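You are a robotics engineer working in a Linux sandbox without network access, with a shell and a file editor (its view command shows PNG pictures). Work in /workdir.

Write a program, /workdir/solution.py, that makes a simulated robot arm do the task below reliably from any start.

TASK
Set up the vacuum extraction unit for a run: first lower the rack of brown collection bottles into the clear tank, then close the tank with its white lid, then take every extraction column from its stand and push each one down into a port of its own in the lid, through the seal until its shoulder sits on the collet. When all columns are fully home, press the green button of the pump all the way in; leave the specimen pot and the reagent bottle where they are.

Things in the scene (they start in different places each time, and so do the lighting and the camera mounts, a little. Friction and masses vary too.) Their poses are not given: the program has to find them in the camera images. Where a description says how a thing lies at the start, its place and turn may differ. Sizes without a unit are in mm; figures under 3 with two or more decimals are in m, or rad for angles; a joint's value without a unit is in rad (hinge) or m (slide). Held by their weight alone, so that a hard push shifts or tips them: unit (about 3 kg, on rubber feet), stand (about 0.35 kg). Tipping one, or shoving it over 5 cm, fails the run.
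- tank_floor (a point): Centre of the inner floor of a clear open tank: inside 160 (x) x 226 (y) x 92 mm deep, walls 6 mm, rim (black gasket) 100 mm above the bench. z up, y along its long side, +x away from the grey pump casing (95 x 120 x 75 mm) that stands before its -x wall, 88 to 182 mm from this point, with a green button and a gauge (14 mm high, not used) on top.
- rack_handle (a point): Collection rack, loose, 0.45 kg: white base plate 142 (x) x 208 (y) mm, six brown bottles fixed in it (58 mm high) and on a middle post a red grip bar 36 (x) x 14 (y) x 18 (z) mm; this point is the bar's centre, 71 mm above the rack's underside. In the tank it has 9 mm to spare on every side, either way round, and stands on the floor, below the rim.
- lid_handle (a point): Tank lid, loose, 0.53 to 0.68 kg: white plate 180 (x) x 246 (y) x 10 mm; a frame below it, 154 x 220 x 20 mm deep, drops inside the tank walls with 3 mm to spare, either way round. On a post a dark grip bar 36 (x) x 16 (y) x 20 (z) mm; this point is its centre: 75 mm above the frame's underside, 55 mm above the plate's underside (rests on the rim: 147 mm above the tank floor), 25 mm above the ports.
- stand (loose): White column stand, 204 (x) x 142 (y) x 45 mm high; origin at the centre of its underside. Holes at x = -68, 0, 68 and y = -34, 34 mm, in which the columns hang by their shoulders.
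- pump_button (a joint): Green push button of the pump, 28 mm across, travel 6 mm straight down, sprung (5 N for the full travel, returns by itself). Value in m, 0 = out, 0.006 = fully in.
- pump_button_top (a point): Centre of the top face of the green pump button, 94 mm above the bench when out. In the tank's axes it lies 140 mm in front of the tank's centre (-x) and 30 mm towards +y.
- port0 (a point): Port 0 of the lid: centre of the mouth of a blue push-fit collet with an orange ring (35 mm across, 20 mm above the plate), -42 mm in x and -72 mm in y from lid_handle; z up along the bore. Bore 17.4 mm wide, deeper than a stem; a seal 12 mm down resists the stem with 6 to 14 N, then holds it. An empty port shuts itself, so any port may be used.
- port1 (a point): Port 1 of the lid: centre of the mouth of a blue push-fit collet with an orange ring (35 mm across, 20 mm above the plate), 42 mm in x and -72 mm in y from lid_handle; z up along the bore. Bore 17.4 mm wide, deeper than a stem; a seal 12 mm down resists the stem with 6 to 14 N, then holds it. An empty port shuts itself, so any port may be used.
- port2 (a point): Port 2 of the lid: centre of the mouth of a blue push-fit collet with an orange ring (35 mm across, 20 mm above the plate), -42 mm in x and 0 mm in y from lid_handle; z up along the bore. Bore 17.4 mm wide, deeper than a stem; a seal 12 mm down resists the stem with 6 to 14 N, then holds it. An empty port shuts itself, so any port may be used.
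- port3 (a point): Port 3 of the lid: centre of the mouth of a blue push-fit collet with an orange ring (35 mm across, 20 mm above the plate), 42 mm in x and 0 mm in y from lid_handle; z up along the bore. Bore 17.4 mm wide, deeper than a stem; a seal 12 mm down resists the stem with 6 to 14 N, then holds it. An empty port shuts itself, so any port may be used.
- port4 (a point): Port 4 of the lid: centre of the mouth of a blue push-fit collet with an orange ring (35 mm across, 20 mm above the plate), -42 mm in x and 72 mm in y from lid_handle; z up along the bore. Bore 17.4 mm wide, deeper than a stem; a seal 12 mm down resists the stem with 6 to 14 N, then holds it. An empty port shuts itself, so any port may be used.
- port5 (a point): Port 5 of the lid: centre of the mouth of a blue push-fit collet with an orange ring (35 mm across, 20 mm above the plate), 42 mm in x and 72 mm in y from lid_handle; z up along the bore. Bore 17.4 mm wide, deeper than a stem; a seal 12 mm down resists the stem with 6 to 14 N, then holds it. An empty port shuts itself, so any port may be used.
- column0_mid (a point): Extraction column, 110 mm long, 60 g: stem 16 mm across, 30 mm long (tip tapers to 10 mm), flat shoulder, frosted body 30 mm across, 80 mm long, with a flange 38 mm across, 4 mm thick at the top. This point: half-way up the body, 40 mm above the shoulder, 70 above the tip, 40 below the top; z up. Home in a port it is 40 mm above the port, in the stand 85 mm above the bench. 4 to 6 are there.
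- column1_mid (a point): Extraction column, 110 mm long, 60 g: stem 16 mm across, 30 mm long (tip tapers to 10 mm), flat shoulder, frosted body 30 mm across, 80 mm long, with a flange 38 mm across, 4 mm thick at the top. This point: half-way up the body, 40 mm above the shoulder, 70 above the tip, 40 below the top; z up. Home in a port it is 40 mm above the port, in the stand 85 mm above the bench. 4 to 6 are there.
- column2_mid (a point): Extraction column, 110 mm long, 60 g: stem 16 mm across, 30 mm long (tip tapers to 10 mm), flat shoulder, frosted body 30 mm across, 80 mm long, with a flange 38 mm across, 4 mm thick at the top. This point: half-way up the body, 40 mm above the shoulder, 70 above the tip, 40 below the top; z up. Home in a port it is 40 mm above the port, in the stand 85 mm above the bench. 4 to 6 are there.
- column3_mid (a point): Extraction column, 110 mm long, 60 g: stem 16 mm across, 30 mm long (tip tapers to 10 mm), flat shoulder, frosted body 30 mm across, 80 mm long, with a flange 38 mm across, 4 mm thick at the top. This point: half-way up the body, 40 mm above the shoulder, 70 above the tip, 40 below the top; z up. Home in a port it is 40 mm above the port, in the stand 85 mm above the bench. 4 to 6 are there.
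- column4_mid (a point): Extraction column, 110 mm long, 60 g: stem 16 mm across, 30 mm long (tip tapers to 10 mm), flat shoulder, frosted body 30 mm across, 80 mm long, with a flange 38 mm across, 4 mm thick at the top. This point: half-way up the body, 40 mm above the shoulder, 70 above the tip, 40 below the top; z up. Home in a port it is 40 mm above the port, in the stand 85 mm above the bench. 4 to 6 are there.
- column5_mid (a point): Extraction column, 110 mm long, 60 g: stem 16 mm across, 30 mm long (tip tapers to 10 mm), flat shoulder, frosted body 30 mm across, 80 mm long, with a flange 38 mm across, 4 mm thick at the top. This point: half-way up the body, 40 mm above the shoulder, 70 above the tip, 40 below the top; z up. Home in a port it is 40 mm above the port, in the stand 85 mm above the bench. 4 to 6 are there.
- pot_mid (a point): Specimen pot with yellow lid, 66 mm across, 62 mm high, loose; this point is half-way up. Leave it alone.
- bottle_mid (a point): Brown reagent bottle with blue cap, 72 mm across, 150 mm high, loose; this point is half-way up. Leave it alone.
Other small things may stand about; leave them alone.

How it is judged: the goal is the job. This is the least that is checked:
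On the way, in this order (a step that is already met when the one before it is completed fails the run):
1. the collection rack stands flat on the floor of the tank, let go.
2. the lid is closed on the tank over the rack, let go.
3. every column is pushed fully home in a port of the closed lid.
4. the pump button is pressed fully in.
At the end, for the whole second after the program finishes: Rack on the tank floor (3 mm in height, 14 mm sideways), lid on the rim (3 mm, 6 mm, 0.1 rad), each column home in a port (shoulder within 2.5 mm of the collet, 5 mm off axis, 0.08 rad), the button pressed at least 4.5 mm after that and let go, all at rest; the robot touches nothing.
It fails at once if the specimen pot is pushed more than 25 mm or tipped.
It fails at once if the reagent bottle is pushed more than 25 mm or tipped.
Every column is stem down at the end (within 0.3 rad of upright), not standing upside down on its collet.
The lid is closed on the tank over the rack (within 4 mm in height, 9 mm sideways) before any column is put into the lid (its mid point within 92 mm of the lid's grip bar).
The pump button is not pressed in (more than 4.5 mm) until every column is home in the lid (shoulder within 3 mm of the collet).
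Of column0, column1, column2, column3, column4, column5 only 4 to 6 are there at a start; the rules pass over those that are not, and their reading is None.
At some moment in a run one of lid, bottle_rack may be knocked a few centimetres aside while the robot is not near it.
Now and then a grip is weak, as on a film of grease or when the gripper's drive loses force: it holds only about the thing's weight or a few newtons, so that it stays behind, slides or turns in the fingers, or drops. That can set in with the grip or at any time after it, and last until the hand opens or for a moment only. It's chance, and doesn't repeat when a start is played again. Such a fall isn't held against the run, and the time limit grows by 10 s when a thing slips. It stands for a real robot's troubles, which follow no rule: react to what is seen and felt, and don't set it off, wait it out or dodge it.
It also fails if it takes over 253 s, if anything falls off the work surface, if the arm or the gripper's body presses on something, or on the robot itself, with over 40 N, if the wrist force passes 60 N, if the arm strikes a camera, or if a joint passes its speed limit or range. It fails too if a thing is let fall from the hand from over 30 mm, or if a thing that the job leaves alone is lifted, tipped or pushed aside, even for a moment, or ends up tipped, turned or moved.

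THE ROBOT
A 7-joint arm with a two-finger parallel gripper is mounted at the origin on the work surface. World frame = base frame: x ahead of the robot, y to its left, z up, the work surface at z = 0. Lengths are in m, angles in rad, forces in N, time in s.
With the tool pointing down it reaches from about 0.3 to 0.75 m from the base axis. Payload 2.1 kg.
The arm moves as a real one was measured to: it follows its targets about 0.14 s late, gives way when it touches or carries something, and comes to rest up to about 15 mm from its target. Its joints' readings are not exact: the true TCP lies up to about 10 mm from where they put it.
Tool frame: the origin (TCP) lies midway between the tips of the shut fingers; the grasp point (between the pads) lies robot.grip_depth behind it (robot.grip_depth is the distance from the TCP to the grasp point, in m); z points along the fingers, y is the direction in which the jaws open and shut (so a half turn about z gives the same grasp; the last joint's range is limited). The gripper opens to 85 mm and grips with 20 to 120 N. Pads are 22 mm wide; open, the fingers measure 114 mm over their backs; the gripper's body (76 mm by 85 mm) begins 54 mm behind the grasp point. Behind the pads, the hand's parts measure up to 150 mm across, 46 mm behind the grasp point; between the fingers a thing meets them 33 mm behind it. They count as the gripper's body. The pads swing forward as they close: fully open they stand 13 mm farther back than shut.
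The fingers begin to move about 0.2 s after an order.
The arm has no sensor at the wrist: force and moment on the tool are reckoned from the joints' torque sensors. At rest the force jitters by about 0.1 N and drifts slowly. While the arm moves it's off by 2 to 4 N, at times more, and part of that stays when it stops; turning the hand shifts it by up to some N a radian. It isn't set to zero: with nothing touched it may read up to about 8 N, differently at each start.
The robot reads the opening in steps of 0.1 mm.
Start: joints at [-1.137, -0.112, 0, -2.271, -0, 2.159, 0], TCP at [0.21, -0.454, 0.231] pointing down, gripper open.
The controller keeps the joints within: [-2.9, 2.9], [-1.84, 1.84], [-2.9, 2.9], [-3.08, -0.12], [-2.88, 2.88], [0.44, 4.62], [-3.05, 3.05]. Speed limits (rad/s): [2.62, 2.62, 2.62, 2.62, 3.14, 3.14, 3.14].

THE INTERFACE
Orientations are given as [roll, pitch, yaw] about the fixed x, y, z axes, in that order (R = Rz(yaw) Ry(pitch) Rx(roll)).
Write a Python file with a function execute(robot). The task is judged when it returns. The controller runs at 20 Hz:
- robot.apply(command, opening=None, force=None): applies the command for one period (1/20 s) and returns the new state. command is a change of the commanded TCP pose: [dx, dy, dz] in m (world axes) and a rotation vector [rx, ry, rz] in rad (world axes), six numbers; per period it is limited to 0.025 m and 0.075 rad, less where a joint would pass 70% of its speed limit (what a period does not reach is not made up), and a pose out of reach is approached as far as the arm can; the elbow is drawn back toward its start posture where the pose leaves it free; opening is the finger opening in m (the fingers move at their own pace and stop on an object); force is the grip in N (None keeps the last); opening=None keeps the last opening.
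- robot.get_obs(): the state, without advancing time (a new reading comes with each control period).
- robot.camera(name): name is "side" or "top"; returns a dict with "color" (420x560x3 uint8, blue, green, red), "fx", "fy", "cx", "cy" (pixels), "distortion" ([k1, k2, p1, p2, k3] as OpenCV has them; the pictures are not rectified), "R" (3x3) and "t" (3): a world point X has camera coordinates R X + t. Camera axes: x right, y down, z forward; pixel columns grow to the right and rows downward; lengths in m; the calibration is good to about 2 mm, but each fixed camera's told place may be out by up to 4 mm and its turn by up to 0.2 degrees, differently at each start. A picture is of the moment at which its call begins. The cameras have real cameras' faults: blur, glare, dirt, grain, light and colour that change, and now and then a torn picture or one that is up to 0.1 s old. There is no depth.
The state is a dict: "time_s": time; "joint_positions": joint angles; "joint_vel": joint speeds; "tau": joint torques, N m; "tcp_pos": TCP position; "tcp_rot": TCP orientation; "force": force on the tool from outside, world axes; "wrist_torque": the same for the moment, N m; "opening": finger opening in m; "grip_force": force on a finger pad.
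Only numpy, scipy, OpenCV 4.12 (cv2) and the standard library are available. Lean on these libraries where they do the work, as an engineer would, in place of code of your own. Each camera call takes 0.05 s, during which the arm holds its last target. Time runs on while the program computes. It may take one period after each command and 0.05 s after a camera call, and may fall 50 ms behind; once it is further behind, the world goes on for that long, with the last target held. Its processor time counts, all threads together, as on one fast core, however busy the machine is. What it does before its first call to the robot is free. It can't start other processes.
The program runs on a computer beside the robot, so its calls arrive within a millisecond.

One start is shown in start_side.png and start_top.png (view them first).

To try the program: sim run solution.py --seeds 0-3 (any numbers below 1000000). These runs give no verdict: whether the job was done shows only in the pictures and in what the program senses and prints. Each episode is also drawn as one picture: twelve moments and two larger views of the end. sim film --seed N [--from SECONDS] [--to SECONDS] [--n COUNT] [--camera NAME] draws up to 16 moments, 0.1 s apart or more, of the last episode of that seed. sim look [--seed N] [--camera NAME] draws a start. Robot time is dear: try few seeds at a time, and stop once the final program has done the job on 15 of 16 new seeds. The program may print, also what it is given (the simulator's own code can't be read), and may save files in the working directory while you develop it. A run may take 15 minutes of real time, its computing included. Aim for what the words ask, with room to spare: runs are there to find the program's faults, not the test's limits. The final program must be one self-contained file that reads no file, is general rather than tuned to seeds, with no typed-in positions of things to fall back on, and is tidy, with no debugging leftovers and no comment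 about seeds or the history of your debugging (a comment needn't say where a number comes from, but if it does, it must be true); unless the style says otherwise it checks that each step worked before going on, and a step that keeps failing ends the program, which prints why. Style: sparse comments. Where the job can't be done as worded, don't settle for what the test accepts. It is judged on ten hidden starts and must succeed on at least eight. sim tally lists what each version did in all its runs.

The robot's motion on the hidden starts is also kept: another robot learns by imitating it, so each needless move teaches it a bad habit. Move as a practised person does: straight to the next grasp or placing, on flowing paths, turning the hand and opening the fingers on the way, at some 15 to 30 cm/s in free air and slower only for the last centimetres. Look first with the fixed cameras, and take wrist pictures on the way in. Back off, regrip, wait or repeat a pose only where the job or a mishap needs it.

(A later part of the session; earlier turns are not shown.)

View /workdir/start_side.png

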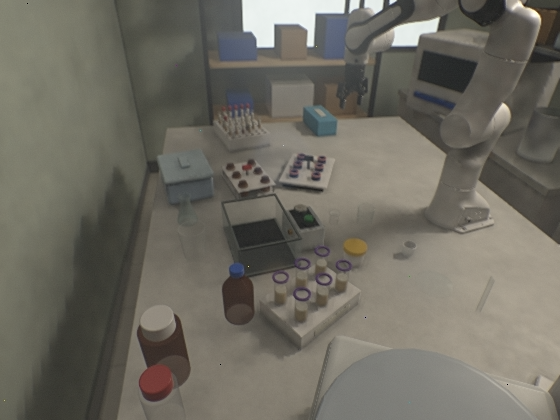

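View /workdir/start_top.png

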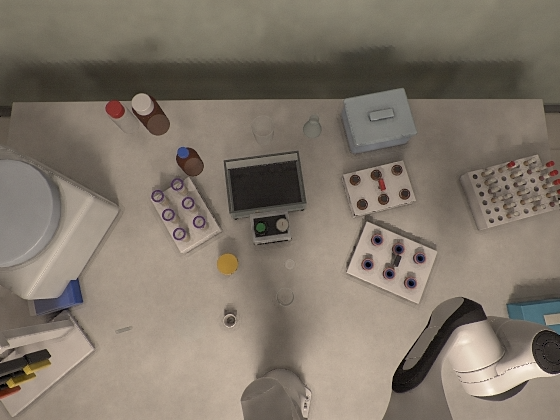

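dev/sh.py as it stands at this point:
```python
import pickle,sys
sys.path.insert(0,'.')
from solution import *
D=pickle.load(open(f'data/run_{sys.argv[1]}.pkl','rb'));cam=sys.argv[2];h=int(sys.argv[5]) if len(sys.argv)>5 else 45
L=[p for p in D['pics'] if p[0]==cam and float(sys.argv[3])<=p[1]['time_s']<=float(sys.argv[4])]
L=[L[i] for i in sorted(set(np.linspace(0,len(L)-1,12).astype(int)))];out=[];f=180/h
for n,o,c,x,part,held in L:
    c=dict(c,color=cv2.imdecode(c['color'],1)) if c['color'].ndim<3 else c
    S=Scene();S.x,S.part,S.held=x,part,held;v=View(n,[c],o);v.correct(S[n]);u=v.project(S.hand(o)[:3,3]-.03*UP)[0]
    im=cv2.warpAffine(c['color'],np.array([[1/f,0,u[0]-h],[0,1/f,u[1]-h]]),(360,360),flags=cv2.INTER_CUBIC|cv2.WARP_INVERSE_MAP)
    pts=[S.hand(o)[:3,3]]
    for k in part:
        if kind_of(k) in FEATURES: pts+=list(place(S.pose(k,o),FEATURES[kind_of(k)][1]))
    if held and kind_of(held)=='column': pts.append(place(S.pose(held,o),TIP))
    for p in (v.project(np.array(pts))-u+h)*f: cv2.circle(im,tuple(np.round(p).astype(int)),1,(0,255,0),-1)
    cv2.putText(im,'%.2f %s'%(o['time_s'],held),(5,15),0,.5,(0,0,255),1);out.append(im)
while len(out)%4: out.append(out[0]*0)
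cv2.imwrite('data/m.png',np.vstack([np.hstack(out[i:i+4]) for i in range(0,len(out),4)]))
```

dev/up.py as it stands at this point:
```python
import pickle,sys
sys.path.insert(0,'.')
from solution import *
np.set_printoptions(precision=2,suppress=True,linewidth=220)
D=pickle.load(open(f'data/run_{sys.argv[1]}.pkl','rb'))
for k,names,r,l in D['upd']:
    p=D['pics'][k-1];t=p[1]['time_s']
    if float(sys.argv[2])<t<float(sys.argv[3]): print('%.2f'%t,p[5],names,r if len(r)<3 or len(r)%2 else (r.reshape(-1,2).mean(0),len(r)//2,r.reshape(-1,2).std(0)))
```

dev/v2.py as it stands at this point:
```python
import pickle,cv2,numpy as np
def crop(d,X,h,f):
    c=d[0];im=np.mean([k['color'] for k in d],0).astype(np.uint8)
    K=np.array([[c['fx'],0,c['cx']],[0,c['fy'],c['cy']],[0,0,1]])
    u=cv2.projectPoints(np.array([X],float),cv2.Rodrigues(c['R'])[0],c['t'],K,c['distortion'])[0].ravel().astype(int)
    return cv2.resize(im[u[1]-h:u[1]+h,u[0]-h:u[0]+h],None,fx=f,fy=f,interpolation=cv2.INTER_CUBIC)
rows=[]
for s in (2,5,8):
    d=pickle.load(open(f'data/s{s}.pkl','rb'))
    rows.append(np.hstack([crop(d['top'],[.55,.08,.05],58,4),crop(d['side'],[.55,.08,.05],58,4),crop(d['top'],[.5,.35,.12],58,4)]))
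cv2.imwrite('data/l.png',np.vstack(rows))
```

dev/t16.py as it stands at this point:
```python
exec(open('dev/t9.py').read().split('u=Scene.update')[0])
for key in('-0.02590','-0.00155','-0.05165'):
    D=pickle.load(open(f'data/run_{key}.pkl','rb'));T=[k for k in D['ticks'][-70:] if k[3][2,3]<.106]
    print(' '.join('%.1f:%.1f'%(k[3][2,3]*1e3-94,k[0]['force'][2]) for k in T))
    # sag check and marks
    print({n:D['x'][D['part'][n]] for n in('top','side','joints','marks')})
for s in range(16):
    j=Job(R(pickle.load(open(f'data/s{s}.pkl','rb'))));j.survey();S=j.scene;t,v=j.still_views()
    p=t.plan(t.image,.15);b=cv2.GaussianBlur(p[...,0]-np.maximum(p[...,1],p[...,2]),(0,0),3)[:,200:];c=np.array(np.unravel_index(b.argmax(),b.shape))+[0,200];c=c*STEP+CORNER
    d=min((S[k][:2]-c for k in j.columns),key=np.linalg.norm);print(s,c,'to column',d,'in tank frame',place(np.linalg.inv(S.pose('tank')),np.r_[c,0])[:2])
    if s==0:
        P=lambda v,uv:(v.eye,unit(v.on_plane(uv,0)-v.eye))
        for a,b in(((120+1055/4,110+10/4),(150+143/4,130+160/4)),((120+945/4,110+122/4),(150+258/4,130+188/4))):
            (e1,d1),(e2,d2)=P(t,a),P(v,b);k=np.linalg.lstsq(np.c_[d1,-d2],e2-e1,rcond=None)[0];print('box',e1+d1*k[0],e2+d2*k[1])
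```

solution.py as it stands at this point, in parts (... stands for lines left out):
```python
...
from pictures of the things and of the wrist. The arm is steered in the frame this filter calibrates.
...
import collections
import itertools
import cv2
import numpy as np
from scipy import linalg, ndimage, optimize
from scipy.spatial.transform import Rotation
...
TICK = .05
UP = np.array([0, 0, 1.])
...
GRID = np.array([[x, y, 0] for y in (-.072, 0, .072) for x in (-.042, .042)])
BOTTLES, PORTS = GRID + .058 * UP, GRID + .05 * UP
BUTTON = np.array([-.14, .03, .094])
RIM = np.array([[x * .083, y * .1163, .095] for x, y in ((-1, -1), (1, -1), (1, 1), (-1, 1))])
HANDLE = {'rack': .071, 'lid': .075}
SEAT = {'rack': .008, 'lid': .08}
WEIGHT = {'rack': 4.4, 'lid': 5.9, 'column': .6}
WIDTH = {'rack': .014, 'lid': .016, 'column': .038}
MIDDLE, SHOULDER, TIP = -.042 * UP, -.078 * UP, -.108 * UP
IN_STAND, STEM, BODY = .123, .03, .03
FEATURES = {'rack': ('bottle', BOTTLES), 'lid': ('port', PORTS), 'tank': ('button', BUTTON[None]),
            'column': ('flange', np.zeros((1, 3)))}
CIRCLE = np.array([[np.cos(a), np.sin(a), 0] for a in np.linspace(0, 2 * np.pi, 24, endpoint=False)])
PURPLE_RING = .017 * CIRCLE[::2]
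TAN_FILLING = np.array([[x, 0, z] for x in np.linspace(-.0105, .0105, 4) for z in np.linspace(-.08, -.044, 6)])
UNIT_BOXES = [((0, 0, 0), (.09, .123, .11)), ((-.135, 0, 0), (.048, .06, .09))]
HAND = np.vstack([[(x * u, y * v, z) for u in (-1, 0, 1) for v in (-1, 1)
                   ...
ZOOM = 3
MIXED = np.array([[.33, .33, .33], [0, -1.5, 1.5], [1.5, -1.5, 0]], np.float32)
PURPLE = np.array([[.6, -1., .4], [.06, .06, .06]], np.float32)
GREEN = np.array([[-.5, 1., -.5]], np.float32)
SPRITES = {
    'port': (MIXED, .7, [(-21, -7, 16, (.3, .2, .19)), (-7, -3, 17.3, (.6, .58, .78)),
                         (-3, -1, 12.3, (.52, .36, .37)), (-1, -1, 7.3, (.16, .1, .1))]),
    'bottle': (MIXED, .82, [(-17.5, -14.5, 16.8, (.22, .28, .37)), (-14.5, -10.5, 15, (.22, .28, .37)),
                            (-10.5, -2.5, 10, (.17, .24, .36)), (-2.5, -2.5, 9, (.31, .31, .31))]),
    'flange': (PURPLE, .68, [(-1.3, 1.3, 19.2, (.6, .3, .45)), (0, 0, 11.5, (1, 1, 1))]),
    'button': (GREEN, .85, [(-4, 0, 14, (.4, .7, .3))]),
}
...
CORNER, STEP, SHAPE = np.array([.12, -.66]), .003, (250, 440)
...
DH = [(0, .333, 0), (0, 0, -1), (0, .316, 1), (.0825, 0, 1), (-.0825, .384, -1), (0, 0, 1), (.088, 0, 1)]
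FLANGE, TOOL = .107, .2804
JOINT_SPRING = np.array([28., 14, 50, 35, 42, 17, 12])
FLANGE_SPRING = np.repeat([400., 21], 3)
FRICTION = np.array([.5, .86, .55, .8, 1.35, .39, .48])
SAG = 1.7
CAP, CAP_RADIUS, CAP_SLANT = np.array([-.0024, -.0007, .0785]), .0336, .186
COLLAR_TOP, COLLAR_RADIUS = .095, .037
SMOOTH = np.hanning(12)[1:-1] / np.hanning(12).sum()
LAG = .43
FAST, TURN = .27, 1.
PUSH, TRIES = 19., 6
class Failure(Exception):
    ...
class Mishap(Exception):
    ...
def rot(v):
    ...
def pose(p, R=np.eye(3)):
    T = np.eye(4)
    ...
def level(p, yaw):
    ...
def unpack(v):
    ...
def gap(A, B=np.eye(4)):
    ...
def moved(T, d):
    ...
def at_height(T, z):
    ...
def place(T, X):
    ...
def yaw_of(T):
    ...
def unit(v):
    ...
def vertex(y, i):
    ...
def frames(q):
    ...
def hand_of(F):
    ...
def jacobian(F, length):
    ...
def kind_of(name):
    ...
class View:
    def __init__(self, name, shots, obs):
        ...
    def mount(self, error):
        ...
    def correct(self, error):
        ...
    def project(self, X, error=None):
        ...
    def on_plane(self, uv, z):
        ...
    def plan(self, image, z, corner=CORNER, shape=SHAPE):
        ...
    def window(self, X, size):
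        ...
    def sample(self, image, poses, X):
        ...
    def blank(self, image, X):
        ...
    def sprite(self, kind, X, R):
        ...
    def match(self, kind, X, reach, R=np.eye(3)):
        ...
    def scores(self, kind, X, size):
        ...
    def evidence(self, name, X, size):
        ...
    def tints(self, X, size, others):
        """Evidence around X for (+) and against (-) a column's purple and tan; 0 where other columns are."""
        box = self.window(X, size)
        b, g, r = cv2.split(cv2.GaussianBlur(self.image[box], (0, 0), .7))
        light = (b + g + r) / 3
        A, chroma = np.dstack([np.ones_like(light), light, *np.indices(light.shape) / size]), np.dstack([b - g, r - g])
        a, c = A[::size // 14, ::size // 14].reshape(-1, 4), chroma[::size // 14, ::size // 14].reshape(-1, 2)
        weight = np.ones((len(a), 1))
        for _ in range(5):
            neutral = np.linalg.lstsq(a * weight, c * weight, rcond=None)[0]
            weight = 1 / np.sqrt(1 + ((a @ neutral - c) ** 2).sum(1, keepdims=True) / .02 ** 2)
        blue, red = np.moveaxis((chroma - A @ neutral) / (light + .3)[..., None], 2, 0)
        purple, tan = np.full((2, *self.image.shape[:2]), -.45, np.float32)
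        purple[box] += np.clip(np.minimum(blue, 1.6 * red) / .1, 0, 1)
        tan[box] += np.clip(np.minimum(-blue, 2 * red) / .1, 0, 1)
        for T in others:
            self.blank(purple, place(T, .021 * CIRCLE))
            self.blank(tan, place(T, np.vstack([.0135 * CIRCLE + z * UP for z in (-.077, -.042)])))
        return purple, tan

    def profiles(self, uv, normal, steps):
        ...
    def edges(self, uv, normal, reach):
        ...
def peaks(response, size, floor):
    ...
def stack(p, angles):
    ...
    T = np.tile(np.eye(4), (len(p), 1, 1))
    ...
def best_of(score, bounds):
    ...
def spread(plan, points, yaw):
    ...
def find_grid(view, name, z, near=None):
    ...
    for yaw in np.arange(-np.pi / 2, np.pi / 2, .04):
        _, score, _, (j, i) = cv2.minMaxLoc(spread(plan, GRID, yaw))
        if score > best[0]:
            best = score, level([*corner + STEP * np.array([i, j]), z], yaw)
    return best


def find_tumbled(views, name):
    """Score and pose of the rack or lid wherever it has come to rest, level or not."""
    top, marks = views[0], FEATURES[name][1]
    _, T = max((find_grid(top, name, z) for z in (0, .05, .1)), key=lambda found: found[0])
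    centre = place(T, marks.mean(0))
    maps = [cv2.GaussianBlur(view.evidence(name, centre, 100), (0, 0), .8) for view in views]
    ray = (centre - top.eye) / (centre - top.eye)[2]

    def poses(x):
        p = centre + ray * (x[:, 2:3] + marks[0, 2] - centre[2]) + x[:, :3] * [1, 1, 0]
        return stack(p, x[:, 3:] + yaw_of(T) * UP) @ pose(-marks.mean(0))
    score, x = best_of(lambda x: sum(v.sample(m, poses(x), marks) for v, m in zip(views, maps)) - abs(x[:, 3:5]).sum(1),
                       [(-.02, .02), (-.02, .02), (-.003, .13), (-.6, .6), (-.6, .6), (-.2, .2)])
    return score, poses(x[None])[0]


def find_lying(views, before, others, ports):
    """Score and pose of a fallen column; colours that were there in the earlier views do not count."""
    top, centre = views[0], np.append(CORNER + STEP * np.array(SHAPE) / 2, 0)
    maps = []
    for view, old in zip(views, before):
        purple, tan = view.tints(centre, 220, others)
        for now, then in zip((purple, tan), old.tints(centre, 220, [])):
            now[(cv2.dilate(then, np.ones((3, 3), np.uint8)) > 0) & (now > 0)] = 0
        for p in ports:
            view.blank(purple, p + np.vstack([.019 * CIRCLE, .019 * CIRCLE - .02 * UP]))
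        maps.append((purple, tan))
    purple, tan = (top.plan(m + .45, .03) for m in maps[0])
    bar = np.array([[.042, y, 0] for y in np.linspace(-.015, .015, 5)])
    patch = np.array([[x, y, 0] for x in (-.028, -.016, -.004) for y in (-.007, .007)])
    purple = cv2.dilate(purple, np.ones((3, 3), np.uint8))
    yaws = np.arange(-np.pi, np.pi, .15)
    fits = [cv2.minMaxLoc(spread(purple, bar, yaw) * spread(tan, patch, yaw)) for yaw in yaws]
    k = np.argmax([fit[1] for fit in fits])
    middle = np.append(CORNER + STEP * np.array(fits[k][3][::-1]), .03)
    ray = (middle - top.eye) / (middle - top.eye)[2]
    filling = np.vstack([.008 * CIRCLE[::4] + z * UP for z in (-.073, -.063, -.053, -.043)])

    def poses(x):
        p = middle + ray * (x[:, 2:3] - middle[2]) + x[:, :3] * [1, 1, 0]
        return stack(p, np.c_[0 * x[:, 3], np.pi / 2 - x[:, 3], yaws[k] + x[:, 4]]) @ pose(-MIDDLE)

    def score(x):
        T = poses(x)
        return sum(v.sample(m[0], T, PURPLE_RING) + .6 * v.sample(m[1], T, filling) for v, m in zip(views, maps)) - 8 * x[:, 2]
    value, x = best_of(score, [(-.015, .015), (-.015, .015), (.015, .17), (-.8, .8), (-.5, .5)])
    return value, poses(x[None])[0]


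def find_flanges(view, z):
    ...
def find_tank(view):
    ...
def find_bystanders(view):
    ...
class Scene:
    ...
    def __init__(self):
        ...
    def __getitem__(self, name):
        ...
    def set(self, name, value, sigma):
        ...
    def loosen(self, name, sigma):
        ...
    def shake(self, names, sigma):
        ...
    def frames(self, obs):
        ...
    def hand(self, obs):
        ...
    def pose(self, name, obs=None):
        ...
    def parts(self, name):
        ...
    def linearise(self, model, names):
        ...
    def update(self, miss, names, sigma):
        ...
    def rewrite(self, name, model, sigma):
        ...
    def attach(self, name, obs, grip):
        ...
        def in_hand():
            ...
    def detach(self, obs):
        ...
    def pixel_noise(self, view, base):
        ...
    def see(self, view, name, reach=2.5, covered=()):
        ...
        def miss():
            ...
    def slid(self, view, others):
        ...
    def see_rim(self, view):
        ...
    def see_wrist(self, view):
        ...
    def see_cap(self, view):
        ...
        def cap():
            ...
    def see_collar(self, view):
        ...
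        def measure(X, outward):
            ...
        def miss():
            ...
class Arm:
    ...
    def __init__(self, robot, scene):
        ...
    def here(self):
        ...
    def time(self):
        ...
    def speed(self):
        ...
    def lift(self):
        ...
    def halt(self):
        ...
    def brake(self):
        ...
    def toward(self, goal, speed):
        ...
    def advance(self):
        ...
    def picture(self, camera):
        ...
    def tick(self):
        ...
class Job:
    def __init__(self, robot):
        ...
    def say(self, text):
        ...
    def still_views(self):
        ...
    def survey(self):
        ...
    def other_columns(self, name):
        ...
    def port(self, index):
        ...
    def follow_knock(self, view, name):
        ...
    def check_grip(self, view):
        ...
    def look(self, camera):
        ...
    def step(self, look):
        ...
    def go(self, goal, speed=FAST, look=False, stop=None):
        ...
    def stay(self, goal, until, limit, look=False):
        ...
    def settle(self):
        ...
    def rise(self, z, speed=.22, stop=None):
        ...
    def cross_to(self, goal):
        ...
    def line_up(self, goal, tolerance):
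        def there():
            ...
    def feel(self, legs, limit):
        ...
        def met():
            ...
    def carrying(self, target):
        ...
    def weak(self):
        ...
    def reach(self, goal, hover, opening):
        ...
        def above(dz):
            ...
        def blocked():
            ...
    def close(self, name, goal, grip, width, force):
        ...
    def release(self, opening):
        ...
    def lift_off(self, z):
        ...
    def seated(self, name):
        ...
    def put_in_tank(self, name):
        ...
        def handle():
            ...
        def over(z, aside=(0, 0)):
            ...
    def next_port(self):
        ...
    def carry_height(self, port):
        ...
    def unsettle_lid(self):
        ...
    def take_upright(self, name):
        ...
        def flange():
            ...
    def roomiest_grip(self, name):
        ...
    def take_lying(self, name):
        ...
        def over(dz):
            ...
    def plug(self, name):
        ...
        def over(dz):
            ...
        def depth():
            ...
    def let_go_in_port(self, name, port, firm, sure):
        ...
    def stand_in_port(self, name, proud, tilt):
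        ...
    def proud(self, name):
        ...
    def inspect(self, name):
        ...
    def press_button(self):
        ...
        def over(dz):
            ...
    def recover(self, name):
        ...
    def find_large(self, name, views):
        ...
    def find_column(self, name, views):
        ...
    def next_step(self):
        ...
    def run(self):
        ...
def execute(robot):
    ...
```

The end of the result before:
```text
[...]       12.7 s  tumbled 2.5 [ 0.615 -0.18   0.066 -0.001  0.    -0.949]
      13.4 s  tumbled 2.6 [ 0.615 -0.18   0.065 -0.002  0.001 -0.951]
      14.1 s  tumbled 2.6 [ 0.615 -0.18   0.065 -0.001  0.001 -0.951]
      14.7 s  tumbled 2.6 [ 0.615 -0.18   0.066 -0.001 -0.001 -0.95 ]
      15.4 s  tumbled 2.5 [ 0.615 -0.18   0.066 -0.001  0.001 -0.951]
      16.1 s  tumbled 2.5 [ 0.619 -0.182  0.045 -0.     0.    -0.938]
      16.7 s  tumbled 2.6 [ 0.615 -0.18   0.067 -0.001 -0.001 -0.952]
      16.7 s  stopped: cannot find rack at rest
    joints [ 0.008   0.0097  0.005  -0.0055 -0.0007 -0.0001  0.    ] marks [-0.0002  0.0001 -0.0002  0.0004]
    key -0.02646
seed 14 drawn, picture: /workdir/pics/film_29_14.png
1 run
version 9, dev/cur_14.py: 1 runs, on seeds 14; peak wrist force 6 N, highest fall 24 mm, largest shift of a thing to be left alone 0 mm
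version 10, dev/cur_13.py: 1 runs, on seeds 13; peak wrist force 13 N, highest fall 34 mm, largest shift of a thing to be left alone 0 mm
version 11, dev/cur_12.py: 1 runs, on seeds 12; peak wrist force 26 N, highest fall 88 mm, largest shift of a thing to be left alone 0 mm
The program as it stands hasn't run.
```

```bash
cd /workdir; cat > dev/raw.py <<'E'
import pickle,sys,cv2,numpy as np
out=[]
for a in sys.argv[1:]:
    k,t=a.split('@');D=pickle.load(open(f'data/run_{k}.pkl','rb'));row=[]
    for cam,sl in(('top',np.s_[110:330,170:420]),('side',np.s_[120:340,170:420])):
        p=min([p for p in D['pics'] if p[0]==cam],key=lambda p:abs(p[1]['time_s']-float(t)))
        im=cv2.resize(cv2.imdecode(p[2]['color'],1)[sl],None,fx=2,fy=2,interpolation=cv2.INTER_CUBIC);cv2.putText(im,a,(5,15),0,.5,(0,0,255));row.append(cv2.resize(im,(375,330),interpolation=cv2.INTER_AREA) if len(sys.argv)>5 else im)
    out.append(np.hstack(row))
if len(sys.argv)>5: out=[np.hstack(out[i:i+2]) for i in range(0,len(out),2)]
cv2.imwrite('data/l.png',np.vstack(out))
E
python3 dev/raw.py 0.00019@19 -0.02646@13 -0.01874@105; python3 dev/sh.py -0.01874 side 86 100 40; python3 dev/up.py -0.01874 86 100 | grep -v joints
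```

View /workdir/data/l.png

View /workdir/data/m.png

```text
87.07 None ['column5', 'lid'] [0. 0.]
89.32 None ['column1', 'side'] [ 0.12 -0.15]
89.32 None ['lid', 'side'] (array([ 0.06, -0.01]), 3, array([0.11, 0.07]))
89.32 None ['column2', 'side'] [-0.18  0.02]
89.32 None ['column4', 'side'] [-0.03  0.01]
89.52 None ['lid', 'top'] (array([-0.  , -0.01]), 3, array([0.03, 0.14]))
89.52 None ['column2', 'top'] [-0.01 -0.14]
89.52 None ['column4', 'top'] [0.06 0.03]
89.52 None ['column5', 'top'] [0.83 0.82]
89.72 None ['lid', 'side'] (array([ 0.06, -0.01]), 3, array([0.13, 0.07]))
89.72 None ['column2', 'side'] [-0.14  0.01]
89.72 None ['column4', 'side'] [0.02 0.02]
89.92 None ['lid', 'top'] (array([-0.03, -0.01]), 3, array([0.04, 0.14]))
89.92 None ['column2', 'top'] [-0.05 -0.12]
89.92 None ['column4', 'top'] [ 0.01 -0.  ]
89.92 None ['column5', 'top'] [0.19 0.06]
90.12 None ['lid', 'side'] (array([0.22, 0.06]), 3, array([0.33, 0.1 ]))
90.12 None ['column2', 'side'] [-0.12 -0.04]
90.12 None ['column4', 'side'] [ 0.05 -0.01]
90.32 None ['lid', 'top'] (array([-0.01, -0.03]), 3, array([0.04, 0.14]))
90.32 None ['column2', 'top'] [-0.02 -0.09]
90.32 None ['column4', 'top'] [0.03 0.01]
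90.32 None ['column5', 'top'] [0.09 0.04]
90.52 None ['lid', 'side'] (array([0.26, 0.08]), 3, array([0.42, 0.12]))
90.52 None ['column2', 'side'] [-0.12 -0.02]
90.52 None ['column4', 'side'] [ 0.01 -0.02]
95.32 None ['column1', 'lid'] [0. 0.]
98.62 None ['column5', 'lid'] [0. 0.]
99.57 None ['column5', 'lid'] [0. 0.]
99.62 None ['column5', 'lid'] [0. 0.]
99.67 None ['column5', 'lid'] [0. 0.]
99.92 None ['column5', 'lid'] [0. 0.]
99.97 None ['column5', 'lid'] [0. 0.]
```

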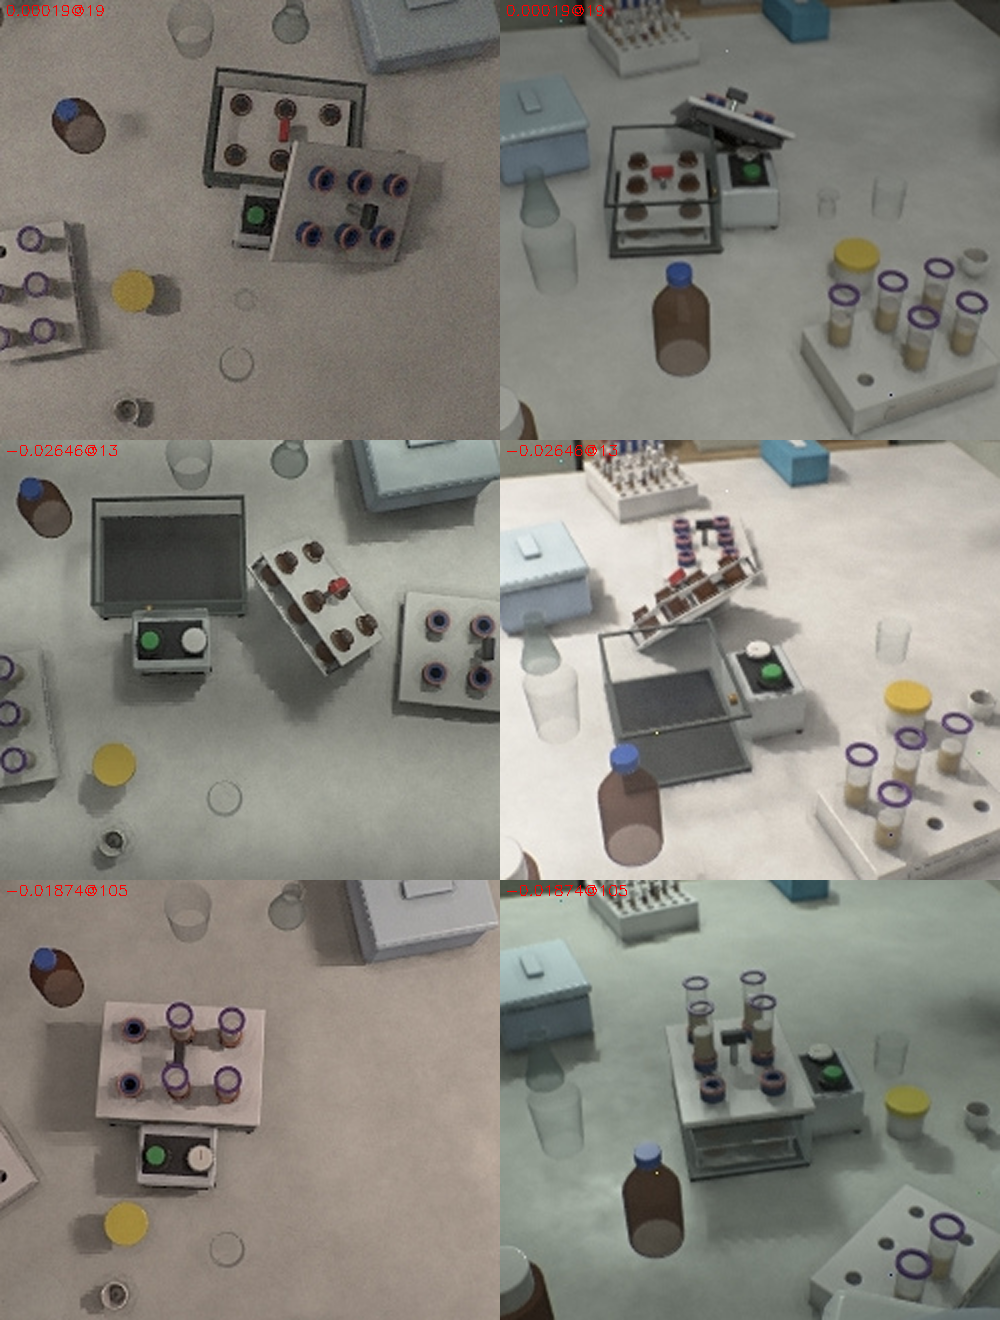

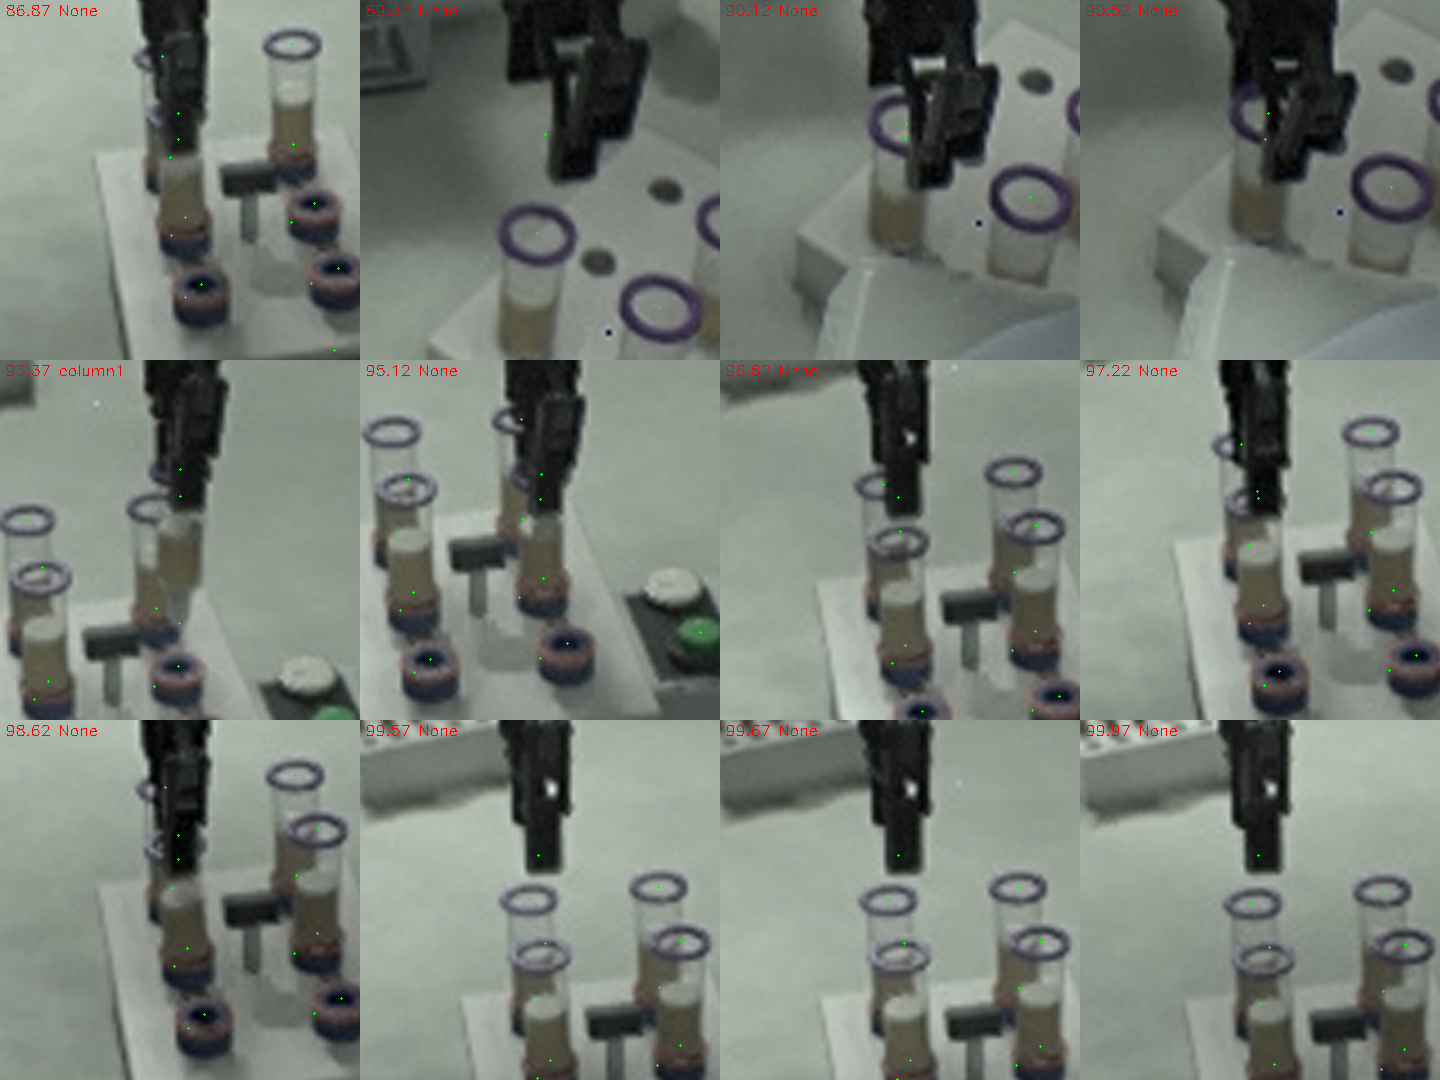

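```bash
cd /workdir; python3 - <<'E'
s=open('solution.py').read()
def rep(a,b):
    global s
    assert s.count(a)==1,(s.count(a),a)
    s=s.replace(a,b)
def between(a,b,new):
    global s
    i=s.index(a);j=s.index(b,i) if b else len(s);s=s[:i]+new+s[j:]
between("    def tints","        for T in others:",'''    def chroma(self, X, size):
        """Blue and red over green around X, measured from the local greys; and the brightness."""
        box = self.window(X, size)
        b, g, r = cv2.split(cv2.GaussianBlur(self.image[box], (0, 0), .7))
        light = (b + g + r) / 3
        A, chroma = np.dstack([np.ones_like(light), light, *np.indices(light.shape) / size]), np.dstack([b - g, r - g])
        a, c = A[::size // 14, ::size // 14].reshape(-1, 4), chroma[::size // 14, ::size // 14].reshape(-1, 2)
        weight = np.ones((len(a), 1))
        for _ in range(5):
            grey = np.linalg.lstsq(a * weight, c * weight, rcond=None)[0]
            weight = 1 / np.sqrt(1 + ((a @ grey - c) ** 2).sum(1, keepdims=True) / .02 ** 2)
        out = np.zeros((3, *self.image.shape[:2]), np.float32)
        out[:, box[0], box[1]] = *np.moveaxis((chroma - A @ grey) / (light + .3)[..., None], 2, 0), light
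        return out

    def tints(self, X, size, others):
        """Evidence around X for (+) and against (-) a column's purple and tan; 0 where other columns are."""
        blue, red, _ = self.chroma(X, size)
        purple = np.clip(np.minimum(blue, 1.6 * red) / .1, 0, 1) - .45
        tan = np.clip(np.minimum(-blue, 2 * red) / .1, 0, 1) - .45
''')
between("def find_tumbled","def find_lying",'''def find_tumbled(views, name, near, other):
    """Score and pose of the rack or lid wherever it has come to rest around `near`; `other` are the other's marks."""
    top, marks = views[0], FEATURES[name][1] - .008 * UP
    grip = np.array([[x, 0, HANDLE[name]] for x in (-.012, 0, .012)])
    maps = []
    for view in views:
        blue, red, light = view.chroma(near, 150)
        dark = np.clip((cv2.morphologyEx(light, cv2.MORPH_CLOSE, np.ones((17, 17))) - light) / .3, 0, 1)
        if name == 'lid':
            mark, bar = np.maximum(blue, red + np.minimum(blue, 0)) / .1, 1 - (abs(blue) + abs(red)) / .15
        else:
            mark, bar = np.minimum(red, .3 - red) / .08 - blue.clip(0) / .05, red / .2 - .8
        mark, bar = (dark * m.clip(0, 1) for m in (mark, bar))
        if view is top:
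            for p in other:
                view.blank(mark, p + .024 * CIRCLE)
        maps.append([cv2.GaussianBlur(m, (0, 0), 1.8) for m in (mark, bar)])
    plan = cv2.GaussianBlur(top.plan(maps[0][0], .08), (0, 0), 18)
    cells = np.dstack(np.indices(SHAPE)) * STEP + CORNER
    plan[np.linalg.norm(cells - near[:2], axis=2) > .2] = 0
    centre = np.append(cells[np.unravel_index(plan.argmax(), SHAPE)], .08)
    ray = (centre - top.eye) / (centre - top.eye)[2]

    def poses(x):
        return stack(centre + ray * (x[:, 2:3] - centre[2]) + x[:, :3] * [1, 1, 0], x[:, 3:]) @ pose(-marks.mean(0))

    def score(x):
        T = poses(x)
        return sum(w * (v.sample(m[0], T, marks) + .4 * v.sample(m[1], T, grip)) for v, m, w in zip(views, maps, (1.4, .6)))
    value, x = max((best_of(score, [(-.045, .045), (-.045, .045), (.035, .18), (-.9, .9), (-.9, .9), (yaw - .3, yaw + .3)])
                    for yaw in np.arange(-2.5, 3) * np.pi / 6), key=lambda found: found[0])
    return value, poses(x[None])[0]


''')
open('solution.py','w').write(s)
E
cat > dev/t19.py <<'E'
import pickle,sys,time
sys.path.insert(0,'.')
from solution import *
np.set_printoptions(precision=3,suppress=True,linewidth=220)
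out=[]
for key,t,name,near in(('0.00019',19,'lid',(.47,-.22)),('-0.02646',13,'rack',(.56,-.07)),('-0.01874',17.5,'rack',(.44,-.2)),('0.00920',22.8,'lid',(.6,-.06)),('0.00920',11,'rack',(.64,-.1)),('0.00920',11,'lid',(.42,-.3))):
    D=pickle.load(open(f'data/run_{key}.pkl','rb'));V=[]
    for cam in('top','side'):
        P=sorted([p for p in D['pics'] if p[0]==cam],key=lambda p:abs(p[1]['time_s']-t))[:3]
        S=Scene();S.x,S.part=P[0][3].copy(),P[0][4];v=View(cam,[dict(p[2],color=cv2.imdecode(p[2]['color'],1)) for p in P],P[0][1]);v.correct(S[cam]);V.append(v)
    o='rack' if name=='lid' else 'lid'
    t0=time.time();sc,T=find_tumbled(V,name,np.r_[near,.05],place(S.pose(o),FEATURES[o][1]));t0=time.time()-t0
    S.set(name,gap(T),[.003,.003,.004,.04,.04,.03]);ok=[S.see(v,name,3) for v in V*2];print(key,name,round(sc,1),gap(T),S[name],ok,round(t0,1))
    T=S.pose(name);row=[]
    for v in V:
        u=v.project(place(T,.04*UP))[0];f=3;im=cv2.warpAffine((v.image*170).clip(0,255).astype(np.uint8),np.array([[1/f,0,u[0]-58],[0,1/f,u[1]-58]]),(348,348),flags=cv2.INTER_CUBIC|cv2.WARP_INVERSE_MAP)
        for p in (v.project(place(T,np.vstack([FEATURES[name][1],HANDLE[name]*UP])))-u+58)*f: cv2.circle(im,tuple(p.round().astype(int)),2,(0,255,0),-1)
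        row.append(im)
    out.append(np.hstack(row))
cv2.imwrite('data/l.png',np.vstack([np.hstack(out[i:i+2]) for i in(0,2,4)]))
D=pickle.load(open('data/run_-0.01874.pkl','rb'))
for p in D['pics']:
    if p[0]=='side' and 99.5<p[1]['time_s']<100:
        S=Scene();S.x,S.part=p[3].copy(),p[4];v=View('side',[dict(p[2],color=cv2.imdecode(p[2]['color'],1))],p[1]);v.correct(S['side'])
        print([(lambda r:((r[0]-v.project(S[c][:3])[0]).round(1).tolist(),round(r[1],2)))(v.match('flange',S[c][:3],7)) for c in('column5','column1','column2')])
E
python3 dev/t19.py
```

View /workdir/data/l.png

```text
Traceback (most recent call last):
  File "/workdir/dev/t19.py", line 13, in <module>
    S.set(name,gap(T),[.003,.003,.004,.04,.04,.03]);ok=[S.see(v,name,3) for v in V*2];print(key,name,round(sc,1),gap(T),S[name],ok,round(t0,1))
    ~~~~~^^^^^^^^^^^^^^^^^^^^^^^^^^^^^^^^^^^^^^^^^^
  File "/workdir/solution.py", line 455, in set
    self.x[i], self.P[i], self.P[:, i] = value, 0, 0
               ~~~~~~^^^
IndexError: index 35 is out of bounds for axis 0 with size 23
```

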